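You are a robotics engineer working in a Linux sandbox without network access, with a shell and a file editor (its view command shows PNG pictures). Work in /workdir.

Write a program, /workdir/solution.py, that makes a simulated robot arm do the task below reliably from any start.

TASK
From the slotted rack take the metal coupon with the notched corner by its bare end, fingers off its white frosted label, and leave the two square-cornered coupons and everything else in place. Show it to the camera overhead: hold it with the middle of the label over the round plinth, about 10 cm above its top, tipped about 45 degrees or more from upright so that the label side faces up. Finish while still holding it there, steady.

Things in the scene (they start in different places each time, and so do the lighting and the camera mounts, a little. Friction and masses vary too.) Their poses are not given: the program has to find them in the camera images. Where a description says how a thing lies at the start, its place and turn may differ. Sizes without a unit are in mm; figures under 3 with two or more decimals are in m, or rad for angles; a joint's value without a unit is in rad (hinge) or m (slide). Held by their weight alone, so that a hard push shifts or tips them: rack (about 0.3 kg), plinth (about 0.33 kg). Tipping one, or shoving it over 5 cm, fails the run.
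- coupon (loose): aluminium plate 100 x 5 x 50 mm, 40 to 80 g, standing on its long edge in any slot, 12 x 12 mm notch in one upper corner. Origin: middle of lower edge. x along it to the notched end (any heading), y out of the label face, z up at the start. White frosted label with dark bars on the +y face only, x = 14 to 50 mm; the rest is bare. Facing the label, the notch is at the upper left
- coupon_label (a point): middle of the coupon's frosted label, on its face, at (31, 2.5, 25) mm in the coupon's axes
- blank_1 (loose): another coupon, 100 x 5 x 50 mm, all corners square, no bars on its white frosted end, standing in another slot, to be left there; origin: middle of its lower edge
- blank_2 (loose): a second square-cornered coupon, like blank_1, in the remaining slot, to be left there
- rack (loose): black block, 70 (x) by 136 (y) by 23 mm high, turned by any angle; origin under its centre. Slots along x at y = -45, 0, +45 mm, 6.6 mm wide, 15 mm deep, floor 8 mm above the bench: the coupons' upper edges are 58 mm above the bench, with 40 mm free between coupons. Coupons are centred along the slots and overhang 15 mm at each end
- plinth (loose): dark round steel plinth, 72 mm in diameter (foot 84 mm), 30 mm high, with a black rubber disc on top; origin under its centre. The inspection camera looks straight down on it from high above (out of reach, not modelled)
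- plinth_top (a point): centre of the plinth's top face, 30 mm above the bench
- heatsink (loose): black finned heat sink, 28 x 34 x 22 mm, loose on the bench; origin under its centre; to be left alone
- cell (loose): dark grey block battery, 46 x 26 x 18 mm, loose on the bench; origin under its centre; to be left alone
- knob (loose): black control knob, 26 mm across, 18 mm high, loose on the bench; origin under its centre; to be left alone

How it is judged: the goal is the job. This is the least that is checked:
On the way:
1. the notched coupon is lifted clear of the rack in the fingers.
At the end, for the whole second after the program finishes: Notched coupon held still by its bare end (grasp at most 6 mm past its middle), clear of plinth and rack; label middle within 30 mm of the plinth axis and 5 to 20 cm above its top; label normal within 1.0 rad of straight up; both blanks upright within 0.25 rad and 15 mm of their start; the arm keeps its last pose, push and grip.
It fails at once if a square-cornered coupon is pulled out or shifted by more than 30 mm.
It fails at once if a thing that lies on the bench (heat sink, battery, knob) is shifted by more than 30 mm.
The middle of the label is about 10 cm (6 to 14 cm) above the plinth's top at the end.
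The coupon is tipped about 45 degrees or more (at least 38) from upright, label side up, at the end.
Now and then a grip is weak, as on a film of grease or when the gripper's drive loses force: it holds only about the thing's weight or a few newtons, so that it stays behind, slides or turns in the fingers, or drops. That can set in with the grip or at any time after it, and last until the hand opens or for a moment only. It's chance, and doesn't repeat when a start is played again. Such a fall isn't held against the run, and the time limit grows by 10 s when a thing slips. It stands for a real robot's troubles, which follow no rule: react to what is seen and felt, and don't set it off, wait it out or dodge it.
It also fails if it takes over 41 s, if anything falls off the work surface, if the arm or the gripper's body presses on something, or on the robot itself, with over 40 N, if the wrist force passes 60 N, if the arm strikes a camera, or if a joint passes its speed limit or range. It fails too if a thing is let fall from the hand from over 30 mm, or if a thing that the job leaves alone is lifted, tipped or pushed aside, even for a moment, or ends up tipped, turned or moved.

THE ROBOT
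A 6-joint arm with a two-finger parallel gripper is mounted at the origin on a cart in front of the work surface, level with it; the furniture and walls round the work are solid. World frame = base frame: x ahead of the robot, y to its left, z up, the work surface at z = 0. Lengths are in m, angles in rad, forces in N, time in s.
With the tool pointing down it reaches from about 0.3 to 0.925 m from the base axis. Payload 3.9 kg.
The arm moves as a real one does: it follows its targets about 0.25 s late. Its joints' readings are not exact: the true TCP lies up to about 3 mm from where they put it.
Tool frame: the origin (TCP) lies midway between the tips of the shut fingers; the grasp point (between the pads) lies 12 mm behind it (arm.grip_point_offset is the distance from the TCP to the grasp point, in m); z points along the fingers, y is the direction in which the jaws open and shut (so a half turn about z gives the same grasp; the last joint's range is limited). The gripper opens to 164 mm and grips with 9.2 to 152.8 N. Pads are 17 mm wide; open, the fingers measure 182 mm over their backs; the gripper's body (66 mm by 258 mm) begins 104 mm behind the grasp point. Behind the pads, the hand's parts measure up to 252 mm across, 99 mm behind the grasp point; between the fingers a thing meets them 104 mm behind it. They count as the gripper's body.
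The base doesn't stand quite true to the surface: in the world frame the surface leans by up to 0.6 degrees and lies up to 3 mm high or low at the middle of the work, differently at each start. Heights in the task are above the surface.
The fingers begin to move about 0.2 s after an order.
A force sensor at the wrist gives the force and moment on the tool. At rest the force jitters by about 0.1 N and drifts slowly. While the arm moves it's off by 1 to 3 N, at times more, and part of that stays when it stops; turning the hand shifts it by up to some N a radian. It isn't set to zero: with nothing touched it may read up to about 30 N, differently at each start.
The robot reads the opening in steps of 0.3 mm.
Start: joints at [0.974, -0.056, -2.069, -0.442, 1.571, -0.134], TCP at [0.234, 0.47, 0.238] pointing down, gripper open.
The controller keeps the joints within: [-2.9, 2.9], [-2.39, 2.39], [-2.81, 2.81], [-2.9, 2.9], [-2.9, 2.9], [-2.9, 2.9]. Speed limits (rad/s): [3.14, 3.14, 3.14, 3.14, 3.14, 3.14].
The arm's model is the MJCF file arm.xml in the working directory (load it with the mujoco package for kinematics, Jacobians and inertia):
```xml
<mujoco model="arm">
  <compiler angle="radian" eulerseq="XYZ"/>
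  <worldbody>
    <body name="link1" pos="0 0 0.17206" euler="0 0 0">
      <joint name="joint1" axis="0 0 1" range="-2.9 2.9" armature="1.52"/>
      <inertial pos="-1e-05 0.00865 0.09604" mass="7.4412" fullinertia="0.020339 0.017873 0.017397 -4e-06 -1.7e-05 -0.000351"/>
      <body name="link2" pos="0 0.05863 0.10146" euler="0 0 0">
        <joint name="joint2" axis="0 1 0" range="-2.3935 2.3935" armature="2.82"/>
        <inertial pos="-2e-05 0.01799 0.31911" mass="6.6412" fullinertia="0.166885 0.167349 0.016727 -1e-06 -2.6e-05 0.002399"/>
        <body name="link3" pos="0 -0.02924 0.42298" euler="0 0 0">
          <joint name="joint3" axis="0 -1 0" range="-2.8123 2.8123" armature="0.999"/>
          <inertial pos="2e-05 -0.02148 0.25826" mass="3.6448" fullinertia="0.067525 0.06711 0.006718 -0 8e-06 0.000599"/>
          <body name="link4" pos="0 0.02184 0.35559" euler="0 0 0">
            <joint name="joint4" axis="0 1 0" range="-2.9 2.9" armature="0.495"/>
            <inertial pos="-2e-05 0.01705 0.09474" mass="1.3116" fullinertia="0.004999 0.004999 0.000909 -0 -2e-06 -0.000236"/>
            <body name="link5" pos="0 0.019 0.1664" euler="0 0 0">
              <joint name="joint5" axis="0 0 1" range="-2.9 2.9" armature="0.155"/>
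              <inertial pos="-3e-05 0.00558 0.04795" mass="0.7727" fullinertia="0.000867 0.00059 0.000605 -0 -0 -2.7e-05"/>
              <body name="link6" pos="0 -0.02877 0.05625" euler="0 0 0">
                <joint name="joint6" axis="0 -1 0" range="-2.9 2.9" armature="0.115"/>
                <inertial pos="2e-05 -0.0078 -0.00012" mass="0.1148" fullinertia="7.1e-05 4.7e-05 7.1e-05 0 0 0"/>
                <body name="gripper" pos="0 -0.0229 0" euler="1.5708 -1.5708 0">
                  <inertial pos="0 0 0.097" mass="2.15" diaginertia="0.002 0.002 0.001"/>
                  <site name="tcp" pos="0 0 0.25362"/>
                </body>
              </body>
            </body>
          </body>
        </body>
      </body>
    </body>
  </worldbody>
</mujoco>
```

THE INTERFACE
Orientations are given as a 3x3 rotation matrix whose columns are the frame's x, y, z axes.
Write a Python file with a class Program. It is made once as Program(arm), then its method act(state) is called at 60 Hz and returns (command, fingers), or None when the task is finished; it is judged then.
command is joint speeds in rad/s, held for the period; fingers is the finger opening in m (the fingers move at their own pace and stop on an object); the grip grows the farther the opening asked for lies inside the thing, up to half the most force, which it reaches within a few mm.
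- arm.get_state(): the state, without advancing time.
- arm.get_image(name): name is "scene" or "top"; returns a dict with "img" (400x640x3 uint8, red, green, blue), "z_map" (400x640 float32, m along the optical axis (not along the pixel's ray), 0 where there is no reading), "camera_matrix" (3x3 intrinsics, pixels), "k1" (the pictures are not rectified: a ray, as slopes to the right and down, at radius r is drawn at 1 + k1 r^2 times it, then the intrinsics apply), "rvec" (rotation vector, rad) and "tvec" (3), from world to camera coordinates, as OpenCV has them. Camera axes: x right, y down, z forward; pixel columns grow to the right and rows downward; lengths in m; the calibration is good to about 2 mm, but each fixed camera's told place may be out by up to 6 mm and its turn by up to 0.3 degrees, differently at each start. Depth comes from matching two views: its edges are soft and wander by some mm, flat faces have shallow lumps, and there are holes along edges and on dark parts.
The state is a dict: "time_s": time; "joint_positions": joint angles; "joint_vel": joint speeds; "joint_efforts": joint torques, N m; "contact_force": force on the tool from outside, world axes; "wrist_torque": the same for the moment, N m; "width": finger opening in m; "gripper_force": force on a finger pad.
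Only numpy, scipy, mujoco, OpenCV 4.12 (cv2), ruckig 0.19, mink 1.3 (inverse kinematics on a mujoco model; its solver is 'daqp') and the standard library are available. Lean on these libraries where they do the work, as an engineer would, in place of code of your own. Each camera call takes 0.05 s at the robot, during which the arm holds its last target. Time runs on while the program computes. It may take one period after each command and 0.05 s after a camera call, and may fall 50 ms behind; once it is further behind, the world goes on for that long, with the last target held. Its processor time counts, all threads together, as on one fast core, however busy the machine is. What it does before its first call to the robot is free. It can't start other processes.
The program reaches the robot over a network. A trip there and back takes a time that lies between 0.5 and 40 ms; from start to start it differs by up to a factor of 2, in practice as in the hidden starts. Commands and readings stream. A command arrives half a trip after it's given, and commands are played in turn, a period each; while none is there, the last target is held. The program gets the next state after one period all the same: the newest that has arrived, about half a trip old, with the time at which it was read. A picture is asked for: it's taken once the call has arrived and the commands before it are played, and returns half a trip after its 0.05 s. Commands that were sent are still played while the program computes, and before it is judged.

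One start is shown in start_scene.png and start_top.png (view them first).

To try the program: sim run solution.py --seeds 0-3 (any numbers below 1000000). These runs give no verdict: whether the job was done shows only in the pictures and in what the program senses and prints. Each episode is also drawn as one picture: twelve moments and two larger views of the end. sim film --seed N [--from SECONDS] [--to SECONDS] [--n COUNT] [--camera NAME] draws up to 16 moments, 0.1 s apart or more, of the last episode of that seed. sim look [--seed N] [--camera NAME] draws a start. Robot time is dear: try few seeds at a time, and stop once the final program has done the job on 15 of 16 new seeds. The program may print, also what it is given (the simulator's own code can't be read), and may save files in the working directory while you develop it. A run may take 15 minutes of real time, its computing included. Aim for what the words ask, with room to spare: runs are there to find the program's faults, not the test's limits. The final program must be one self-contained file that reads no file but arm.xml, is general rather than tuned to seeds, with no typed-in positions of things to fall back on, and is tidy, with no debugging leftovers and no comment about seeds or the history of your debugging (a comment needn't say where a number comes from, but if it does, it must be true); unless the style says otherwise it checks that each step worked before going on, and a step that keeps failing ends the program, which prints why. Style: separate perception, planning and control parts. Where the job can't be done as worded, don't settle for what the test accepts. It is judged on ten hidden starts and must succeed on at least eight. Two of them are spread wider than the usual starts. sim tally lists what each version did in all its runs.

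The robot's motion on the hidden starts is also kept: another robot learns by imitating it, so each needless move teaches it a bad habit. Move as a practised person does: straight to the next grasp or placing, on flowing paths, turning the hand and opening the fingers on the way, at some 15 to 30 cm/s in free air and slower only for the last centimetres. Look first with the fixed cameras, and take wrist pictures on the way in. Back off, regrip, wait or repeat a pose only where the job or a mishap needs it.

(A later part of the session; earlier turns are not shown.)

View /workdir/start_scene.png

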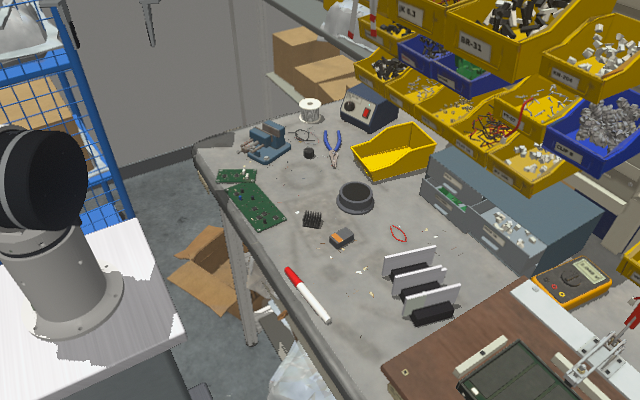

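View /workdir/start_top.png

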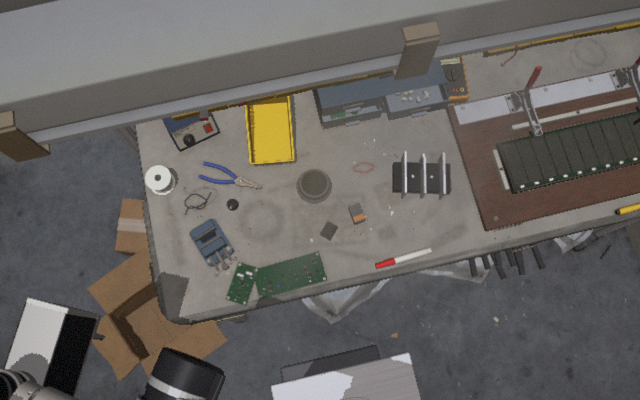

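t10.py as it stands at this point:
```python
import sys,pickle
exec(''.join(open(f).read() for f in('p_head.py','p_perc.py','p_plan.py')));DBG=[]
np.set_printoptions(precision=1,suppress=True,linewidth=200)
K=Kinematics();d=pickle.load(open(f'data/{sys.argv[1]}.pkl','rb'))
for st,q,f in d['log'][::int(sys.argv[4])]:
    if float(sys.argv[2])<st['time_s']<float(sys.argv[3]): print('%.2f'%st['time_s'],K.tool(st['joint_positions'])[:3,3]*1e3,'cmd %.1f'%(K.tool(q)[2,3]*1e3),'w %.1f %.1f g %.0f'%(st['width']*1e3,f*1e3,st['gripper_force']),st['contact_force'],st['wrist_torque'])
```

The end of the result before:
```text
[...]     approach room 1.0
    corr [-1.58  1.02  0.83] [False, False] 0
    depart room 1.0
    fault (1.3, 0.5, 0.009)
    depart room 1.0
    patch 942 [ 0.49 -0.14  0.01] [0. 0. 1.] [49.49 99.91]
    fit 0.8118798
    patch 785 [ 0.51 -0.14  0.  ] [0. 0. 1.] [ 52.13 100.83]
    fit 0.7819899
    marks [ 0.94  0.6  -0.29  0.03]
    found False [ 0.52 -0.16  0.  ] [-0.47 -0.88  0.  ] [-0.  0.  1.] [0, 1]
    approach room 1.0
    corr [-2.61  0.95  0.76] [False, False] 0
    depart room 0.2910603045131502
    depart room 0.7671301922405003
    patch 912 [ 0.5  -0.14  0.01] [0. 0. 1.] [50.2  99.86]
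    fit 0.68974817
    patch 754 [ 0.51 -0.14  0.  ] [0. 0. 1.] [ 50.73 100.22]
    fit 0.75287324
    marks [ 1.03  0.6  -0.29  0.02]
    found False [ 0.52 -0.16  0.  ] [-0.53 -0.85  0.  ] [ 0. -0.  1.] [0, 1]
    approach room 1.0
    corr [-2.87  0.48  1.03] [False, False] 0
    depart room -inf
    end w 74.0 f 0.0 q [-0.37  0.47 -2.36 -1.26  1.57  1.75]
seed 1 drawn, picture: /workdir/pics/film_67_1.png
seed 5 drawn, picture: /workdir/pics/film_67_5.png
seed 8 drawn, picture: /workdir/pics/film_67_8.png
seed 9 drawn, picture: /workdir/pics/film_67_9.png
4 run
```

```bash
cd /workdir; python t10.py f9 14.2 17 3 | cut -c1-130; echo; python t10.py f5 14.2 17.5 5| cut -c1-130; python t6.py f5:3 f9:3 f1:3 f8:3| grep -v -e patch -e fit
```

View /tmp/a.png

```text
14.24 [ 502.3 -131.5   17.2] cmd 3.1 w 63.9 64.0 g 0 [-3.9 -2.  -4.5] [-0.   0.1 -0. ]
14.29 [ 502.1 -131.4   13.8] cmd 2.7 w 63.9 64.0 g 0 [-3.8 -1.9 -4.8] [-0.   0.1 -0. ]
14.34 [ 501.9 -131.3   10.9] cmd 2.6 w 63.9 64.0 g 0 [-2.5 -1.9 -4.5] [-0.   0.1 -0. ]
14.39 [ 501.7 -131.2    8.7] cmd 2.6 w 63.9 0.0 g 0 [-2.6 -1.8 -4.9] [-0.   0.1 -0. ]
14.44 [ 501.6 -131.2    7. ] cmd 2.6 w 63.9 0.0 g 0 [-2.9 -1.7 -4.1] [-0.   0.1 -0. ]
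14.49 [ 501.6 -131.2    5.8] cmd 2.6 w 63.9 0.0 g 0 [-3.3 -1.9 -4.5] [-0.   0.1 -0. ]
14.70 [ 501.5 -131.2    3.6] cmd 2.6 w 55.8 0.0 g 0 [-3.  -1.9 -3.9] [-0.  0. -0.]
14.75 [ 501.5 -131.2    3.4] cmd 2.6 w 49.3 0.0 g 22 [-3.8 -2.  -3. ] [-0.   0.2 -0. ]
14.80 [ 501.7 -131.3    3.4] cmd 2.7 w 47.5 0.0 g 76 [-3.8 -1.7 -1.2] [ 0.1  0.3 -0. ]
14.85 [ 501.7 -131.3    3.4] cmd 2.9 w 47.2 0.0 g 76 [-3.9 -1.5  0.3] [ 0.1  0.3 -0. ]
14.90 [ 501.8 -131.3    3.4] cmd 3.5 w 47.2 0.0 g 76 [-4.1 -1.4  1. ] [ 0.1  0.4 -0. ]
14.95 [ 501.8 -131.3    3.4] cmd 4.8 w 47.2 0.0 g 76 [-4.1 -1.4  1. ] [ 0.1  0.4 -0. ]
15.00 [ 501.8 -131.3    3.4] cmd 6.7 w 47.2 0.0 g 76 [-4.3 -1.4  1.2] [ 0.1  0.4 -0. ]
15.05 [ 501.7 -131.3    3.4] cmd 9.5 w 47.2 0.0 g 76 [-2.3 -1.9 -2. ] [-0.1 -0.1 -0. ]
15.10 [ 501.3 -131.1    3.5] cmd 13.1 w 47.2 0.0 g 76 [-3.2 -1.2 -5.3] [-0.   0.1 -0. ]
15.15 [ 501.3 -131.1    4.7] cmd 16.8 w 43.7 0.0 g 22 [-8.2  3.7 57.4] [ 0.5  0.4 -0.1]
15.20 [ 501.6 -131.4    6.6] cmd 18.6 w 28.5 0.0 g 0 [-3.8 -2.1 -3.9] [-0.1  0.1 -0. ]
15.25 [ 500.5 -130.9    7.7] cmd 18.9 w 13.7 64.0 g 0 [-3.3 -1.5 -5.3] [ 0.   0.1 -0. ]
15.30 [ 500.  -130.7    9.7] cmd 18.9 w 4.8 64.0 g 0 [-3.2 -1.8 -4.6] [-0.   0.1 -0. ]
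15.35 [ 500.2 -130.8   12. ] cmd 18.9 w 1.8 64.0 g 0 [-3.6 -1.6 -4.6] [-0.   0.1 -0. ]
15.40 [ 500.5 -130.9   14. ] cmd 18.9 w 0.6 64.0 g 0 [-3.4 -1.9 -4. ] [-0.   0.1 -0. ]
15.45 [ 500.8 -131.    15.5] cmd 18.9 w 0.6 64.0 g 0 [-3.1 -1.7 -4.4] [-0.   0.1 -0. ]
15.50 [ 500.9 -131.1   16.6] cmd 18.9 w 2.1 64.0 g 0 [-3.7 -1.7 -3.9] [-0.   0.1 -0. ]
15.55 [ 501.  -131.1   17.3] cmd 18.9 w 7.4 64.0 g 0 [-3.4 -1.7 -4. ] [-0.   0.1 -0. ]
15.60 [ 501.  -131.1   17.8] cmd 18.9 w 14.3 64.0 g 0 [-3.2 -1.7 -3.6] [-0.   0.1 -0. ]
15.65 [ 501.1 -131.1   18.2] cmd 18.9 w 21.4 64.0 g 0 [-3.5 -1.9 -3.7] [-0.   0.1 -0. ]
15.70 [ 501.1 -131.2   18.5] cmd 18.9 w 28.8 64.0 g 0 [-3.4 -1.9 -4.1] [-0.   0.1 -0. ]
15.75 [ 501.1 -131.2   18.6] cmd 18.9 w 36.2 64.0 g 0 [-3.2 -1.8 -3.9] [-0.   0.1 -0. ]
15.80 [ 501.2 -131.2   18.8] cmd 18.9 w 43.7 64.0 g 0 [-3.3 -1.9 -3.9] [-0.   0.1 -0. ]
15.85 [ 501.2 -131.2   18.9] cmd 18.9 w 51.1 64.0 g 0 [-3.2 -1.8 -3.8] [-0.   0.1 -0. ]
15.90 [ 501.2 -131.2   18.9] cmd 18.9 w 58.5 64.0 g 0 [-3.  -1.9 -4.1] [-0.   0.1 -0. ]
15.95 [ 501.2 -131.2   19. ] cmd 18.9 w 62.1 64.0 g 0 [-3.2 -1.7 -4.1] [-0.   0.1 -0. ]
16.14 [ 501.3 -131.2   19.1] cmd 18.9 w 63.9 64.0 g 0 [-3.1 -1.7 -4.1] [-0.   0.1 -0. ]
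16.19 [ 501.3 -131.2   19.1] cmd 19.3 w 63.9 64.0 g 0 [-3.  -1.7 -4.1] [-0.   0.1 -0. ]
16.24 [ 501.3 -131.2   19.1] cmd 20.1 w 63.9 64.0 g 0 [-3.2 -1.7 -4.2] [-0.   0.1 -0. ]
16.29 [ 501.3 -131.2   19.2] cmd 21.6 w 63.9 64.0 g 0 [-3.3 -1.8 -4. ] [-0.   0.1 -0. ]
16.34 [ 501.3 -131.2   19.3] cmd 23.8 w 63.9 64.0 g 0 [-3.1 -1.9 -4.2] [-0.   0.1 -0. ]
16.39 [ 501.2 -131.2   19.7] cmd 26.8 w 63.9 64.0 g 0 [-2.7 -1.4 -4.3] [-0.  0. -0.]
16.44 [ 501.2 -131.2   20.4] cmd 30.8 w 63.9 64.0 g 0 [-3.  -1.5 -4.4] [-0.   0.1 -0. ]
16.49 [ 501.2 -131.2   21.6] cmd 35.8 w 63.9 64.0 g 0 [-3.4 -2.  -4.8] [-0.   0.1 -0. ]
16.54 [ 501.2 -131.2   23.3] cmd 41.6 w 63.9 64.0 g 0 [-2.7 -2.1 -5. ] [-0.   0.1 -0. ]
16.59 [ 501.2 -131.2   25.7] cmd 48.2 w 63.9 64.0 g 0 [-3.  -1.8 -5.3] [-0.   0.1 -0. ]
16.64 [ 501.2 -131.2   28.8] cmd 55.4 w 63.9 64.0 g 0 [-3.3 -1.8 -4.9] [-0.   0.1 -0. ]
16.69 [ 501.3 -131.2   32.8] cmd 63.4 w 63.9 64.0 g 0 [-3.  -1.3 -5.4] [-0.   0.1 -0. ]
16.74 [ 501.4 -131.3   37.5] cmd 72.2 w 63.9 64.0 g 0 [-3.5 -1.9 -4.7] [-0.   0.1 -0. ]
16.79 [ 501.4 -131.3   42.9] cmd 81.8 w 63.9 64.0 g 0 [-3.8 -2.4 -3.9] [-0.   0.1 -0. ]
16.84 [ 501.5 -131.3   49.1] cmd 92.4 w 63.9 64.0 g 0 [-3.2 -1.9 -4.3] [-0.   0.1 -0. ]
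16.89 [ 501.6 -131.4   56. ] cmd 103.9 w 63.9 64.0 g 0 [-3.  -2.6 -4.7] [-0.   0.1 -0. ]
16.94 [ 501.8 -131.4   63.7] cmd 116.2 w 63.9 64.0 g 0 [-3.6 -2.  -6.4] [-0.   0.1 -0. ]
16.99 [ 501.9 -131.5   72.2] cmd 128.2 w 63.9 64.0 g 0 [-3.7 -3.3 -6.3] [-0.  0. -0.]

14.27 [379.8 105.1  26.4] cmd 10.3 w 74.0 74.0 g 0 [ 1.4 -6.7 -2.1] [-2.3 -0.7  0.3]
14.35 [379.5 105.7  20.5] cmd 9.5 w 74.0 74.0 g 0 [ 1.5 -6.9 -2.5] [-2.3 -0.7  0.3]
14.43 [379.3 106.2  16.1] cmd 9.4 w 74.0 0.0 g 0 [ 2.  -7.  -1.5] [-2.3 -0.7  0.3]
14.52 [379.2 106.6  13.2] cmd 9.4 w 74.0 0.0 g 0 [ 1.  -6.3 -1.4] [-2.3 -0.7  0.3]
14.77 [379.2 107.   10.1] cmd 9.4 w 63.6 0.0 g 0 [ 1.2 -6.7 -1.1] [-2.2 -0.7  0.3]
14.85 [379.2 107.    9.8] cmd 9.4 w 51.7 0.0 g 0 [ 1.3 -6.7 -1. ] [-2.2 -0.7  0.3]
14.93 [379.3 107.1   9.7] cmd 9.5 w 45.7 0.0 g 76 [ 0.5 -7.2  2. ] [-1.7 -0.4  0.4]
15.02 [379.4 107.1   9.7] cmd 10.3 w 45.4 0.0 g 76 [ 0.3 -7.2  3.8] [-1.4 -0.2  0.4]
15.10 [379.4 107.2   9.7] cmd 12.7 w 45.4 0.0 g 76 [ 0.3 -7.2  3.4] [-1.4 -0.3  0.4]
15.18 [379.3 107.2   9.8] cmd 17.3 w 45.4 0.0 g 76 [ 1.  -6.8 -1.6] [-2.4 -0.8  0.2]
15.27 [378.5 107.5  10.8] cmd 22.7 w 45.4 0.0 g 76 [ 0.8 -6.8 -2.4] [-2.4 -0.8  0.2]
15.35 [377.9 107.7  13.4] cmd 23.8 w 45.1 74.0 g 76 [ 1.1 -6.7 -3.2] [-2.4 -0.8  0.3]
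15.43 [378.3 107.5  17. ] cmd 23.8 w 45.1 74.0 g 76 [ 1.6 -6.4 -1.9] [-2.3 -0.8  0.3]
15.52 [378.8 107.3  19.9] cmd 23.8 w 45.1 74.0 g 76 [ 0.8 -6.8 -2.4] [-2.3 -0.8  0.3]
15.60 [378.9 107.2  21.7] cmd 23.8 w 46.6 74.0 g 13 [ 1.4 -6.3 -2.2] [-2.3 -0.8  0.2]
15.68 [379.  107.2  22.7] cmd 23.8 w 55.5 74.0 g 0 [ 1.3 -7.1 -1.6] [-2.2 -0.7  0.3]
15.77 [379.  107.2  23.2] cmd 23.8 w 67.4 74.0 g 0 [ 1.2 -6.9 -1.4] [-2.2 -0.7  0.3]
16.00 [379.  107.1  23.7] cmd 23.8 w 74.0 74.0 g 0 [ 1.1 -6.8 -1.3] [-2.2 -0.7  0.2]
16.08 [379.  107.1  23.8] cmd 24.3 w 74.0 74.0 g 0 [ 1.4 -6.7 -1.3] [-2.2 -0.7  0.2]
16.17 [379.  107.1  23.8] cmd 26.0 w 74.0 74.0 g 0 [ 1.2 -6.9 -1.4] [-2.2 -0.7  0.3]
16.25 [379.  107.1  24.1] cmd 29.7 w 74.0 74.0 g 0 [ 1.1 -7.  -1.7] [-2.3 -0.8  0.3]
16.33 [378.9 107.2  25. ] cmd 35.8 w 74.0 74.0 g 0 [ 1.  -6.8 -1.6] [-2.3 -0.8  0.3]
16.42 [378.9 107.2  27.2] cmd 44.5 w 74.0 74.0 g 0 [ 1.4 -7.4 -1.6] [-2.3 -0.8  0.2]
16.50 [378.9 107.1  31. ] cmd 55.5 w 74.0 74.0 g 0 [ 1.6 -6.5 -1.8] [-2.3 -0.8  0.3]
16.58 [379.  107.1  36.9] cmd 68.4 w 74.0 74.0 g 0 [ 1.8 -5.9 -4.1] [-2.3 -0.8  0.2]
16.67 [379.1 107.1  44.9] cmd 83.5 w 74.0 74.0 g 0 [ 1.2 -6.9 -2. ] [-2.3 -0.8  0.3]
16.75 [379.3 107.   55. ] cmd 101.2 w 74.0 74.0 g 0 [ 0.8 -6.8 -1.4] [-2.3 -0.7  0.3]
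16.83 [379.5 106.9  67.1] cmd 121.5 w 74.0 74.0 g 0 [ 0.9 -7.6 -2.1] [-2.3 -0.7  0.3]
16.92 [379.6 107.   81.6] cmd 141.3 w 74.0 74.0 g 0 [ 1.3 -8.6 -2.4] [-2.4 -0.8  0.3]
17.00 [379.3 108.6  98.3] cmd 157.2 w 74.0 74.0 g 0 [ 2.8 -7.8  0.3] [-2.4 -0.7  0.3]
17.08 [377.6 114.4 116. ] cmd 171.0 w 74.0 74.0 g 0 [ 2.5 -8.8 -0.2] [-2.4 -0.8  0.3]
17.17 [374.2 124.8 133.3] cmd 183.4 w 74.0 74.0 g 0 [ 5.1 -9.7 -1.1] [-2.2 -0.9  0.3]
17.25 [369.4 138.8 149.2] cmd 194.3 w 74.0 74.0 g 0 [ 3.5 -8.3  1.7] [-2.1 -1.   0.3]
17.33 [363.6 155.3 163.6] cmd 203.8 w 74.0 74.0 g 0 [ 2.1 -8.6  3.1] [-1.9 -1.   0.3]
17.42 [357.  173.2 176.5] cmd 211.9 w 74.0 74.0 g 0 [ 1.3 -7.   1.2] [-1.8 -1.1  0.2]
f5
  ('marks', array([ 0.553,  0.048, -0.269,  0.6  ]))
   g 0 0.07400000000000001 [ 0.257 -0.74  -0.622] body 0.244 [ 0.672  0.353 -2.535 -0.922  0.739 -1.058] ('1.000', 0)
   g 0 0.07400000000000001 [ 0.257 -0.74  -0.622] body 0.244 [ 0.672  0.353 -2.535 -0.923  0.739  2.084] ('1.000', 6)
   g 1 0.07400000000000001 [-0.257  0.74  -0.622] body 0.996 [-0.409  0.253 -2.311 -0.287  2.185 -2.547] ('1.000', 1)
   g 1 0.07400000000000001 [-0.257  0.74  -0.622] body 0.996 [-0.409  0.253 -2.311 -0.287  2.185  0.594] ('1.000', 0)
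   g 2 0.07400000000000001 [ 0.285 -0.819 -0.498] body 0.241 [ 0.725  0.387 -2.444 -0.675  0.64  -0.88 ] ('1.000', 5)
   g 2 0.07400000000000001 [ 0.285 -0.819 -0.498] body 0.241 [ 0.725  0.387 -2.444 -0.675  0.64   2.262] ('1.000', 9)
   g 3 0.07400000000000001 [-0.285  0.819 -0.498] body 0.574 [-0.448  0.35  -2.197 -0.089  2.233 -2.678] ('1.000', 6)
   g 3 0.07400000000000001 [-0.285  0.819 -0.498] body 0.574 [-0.448  0.35  -2.197 -0.089  2.233  0.464] ('1.000', 5)
   g 4 0.07400000000000001 [ 0.224 -0.644 -0.732] body 0.334 [ 0.603  0.326 -2.602 -1.115  0.854 -1.211] ('0.728', 0)
   g 4 0.07400000000000001 [ 0.224 -0.644 -0.732] body 0.334 [ 0.603  0.326 -2.602 -1.114  0.854  1.93 ] ('0.728', 5)
   g 5 0.07400000000000001 [-0.224  0.644 -0.732] body 1.000 [-0.358  0.177 -2.411 -0.481  2.123 -2.419] ('1.000', 0)
   g 5 0.07400000000000001 [-0.224  0.644 -0.732] body 1.000 [-0.358  0.177 -2.411 -0.481  2.123  0.722] ('1.000', 0)
f9
  ('marks', array([ 0.94 ,  0.6  , -0.287,  0.028]))
   g 0 0.064 [ 0. -0. -1.] body 1.000 [-0.392  0.336 -2.358 -1.124  1.571  1.672] ('1.000', 33)
   g 0 0.064 [ 0. -0. -1.] body 1.000 [-0.392  0.336 -2.358 -1.124  1.571 -1.469] ('1.000', 33)
   g 1 0.064 [-0.162 -0.302 -0.939] body 1.000 [-0.199  0.367 -2.253 -0.944  1.236  1.883] ('1.000', 30)
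   g 1 0.064 [-0.162 -0.302 -0.939] body 1.000 [-0.199  0.367 -2.253 -0.944  1.236 -1.259] ('1.000', 33)
   g 2 0.064 [ 0.162  0.302 -0.939] body 1.000 [-0.598  0.339 -2.402 -1.132  1.919  1.46 ] ('1.000', 30)
   g 2 0.064 [ 0.162  0.302 -0.939] body 1.000 [-0.598  0.339 -2.402 -1.132  1.919 -1.682] ('1.000', 33)
   g 3 0.058 [-0.305 -0.567 -0.765] body 1.000 [-0.049  0.448 -2.091 -0.621  0.95   2.128] ('1.000', 30)
   g 3 0.058 [-0.305 -0.567 -0.765] body 1.000 [-0.049  0.448 -2.091 -0.621  0.95  -1.014] ('1.000', 33)
   g 4 0.064 [ 0.305  0.567 -0.765] body 0.709 [-0.777  0.379 -2.377 -0.954  2.238  1.207] ('1.000', 30)
   g 4 0.064 [ 0.305  0.567 -0.765] body 0.709 [-0.777  0.379 -2.377 -0.954  2.238 -1.935] ('1.000', 33)
f1
  ('marks', array([0.993, 0.035, 0.302, 0.044], dtype=float32))
   g 0 0.07400000000000001 [ 0.  0. -1.] body -0.528 [-0.163  0.541 -1.973 -0.943  1.571  1.948] ('0.102', 21)
   g 0 0.07400000000000001 [ 0.  0. -1.] body -0.528 [-0.163  0.541 -1.973 -0.943  1.571 -1.194] ('0.102', 21)
   g 1 0.07400000000000001 [-0.176 -0.294 -0.939] body -1.280 [-0.023  0.59  -1.772 -0.612  1.268  2.115] ('-0.783', 15)
   g 1 0.07400000000000001 [-0.176 -0.294 -0.939] body -1.280 [-0.023  0.59  -1.772 -0.612  1.268 -1.027] ('-0.783', 15)
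   g 2 0.07400000000000001 [ 0.176  0.294 -0.939] body 0.039 [-0.322  0.558 -2.113 -1.179  1.912  1.802] ('1.000', 20)
   g 2 0.07400000000000001 [ 0.176  0.294 -0.939] body 0.039 [-0.322  0.558 -2.113 -1.179  1.912 -1.34 ] ('1.000', 20)
   g 3 0.07400000000000001 [-0.331 -0.553 -0.765] body -1.273 [ 0.082  0.714 -1.499 -0.186  1.02   2.324] ('-1.803', 17)
   g 3 0.07400000000000001 [-0.331 -0.553 -0.765] body -1.273 [ 0.082  0.714 -1.499 -0.186  1.02  -0.817] ('-1.803', 17)
   g 4 0.07400000000000001 [ 0.331  0.553 -0.765] body -0.180 [-0.452  0.666 -2.182 -1.352  2.268  1.686] ('1.000', 24)
   g 4 0.07400000000000001 [ 0.331  0.553 -0.765] body -0.180 [-0.452  0.666 -2.182 -1.352  2.268 -1.455] ('1.000', 26)
f8
  ('marks', array([-0.295,  0.019, -0.281,  0.6  ]))
   g 0 0.064 [ 0.592  0.513 -0.622] body 1.000 None None
   g 0 0.064 [ 0.592  0.513 -0.622] body 1.000 None None
   g 2 0.058 [ 0.655  0.568 -0.498] body 0.930 None None
   g 2 0.058 [ 0.655  0.568 -0.498] body 0.930 None None
   g 4 0.064 [ 0.515  0.447 -0.732] body 1.000 None None
   g 4 0.064 [ 0.515  0.447 -0.732] body 1.000 None None
```

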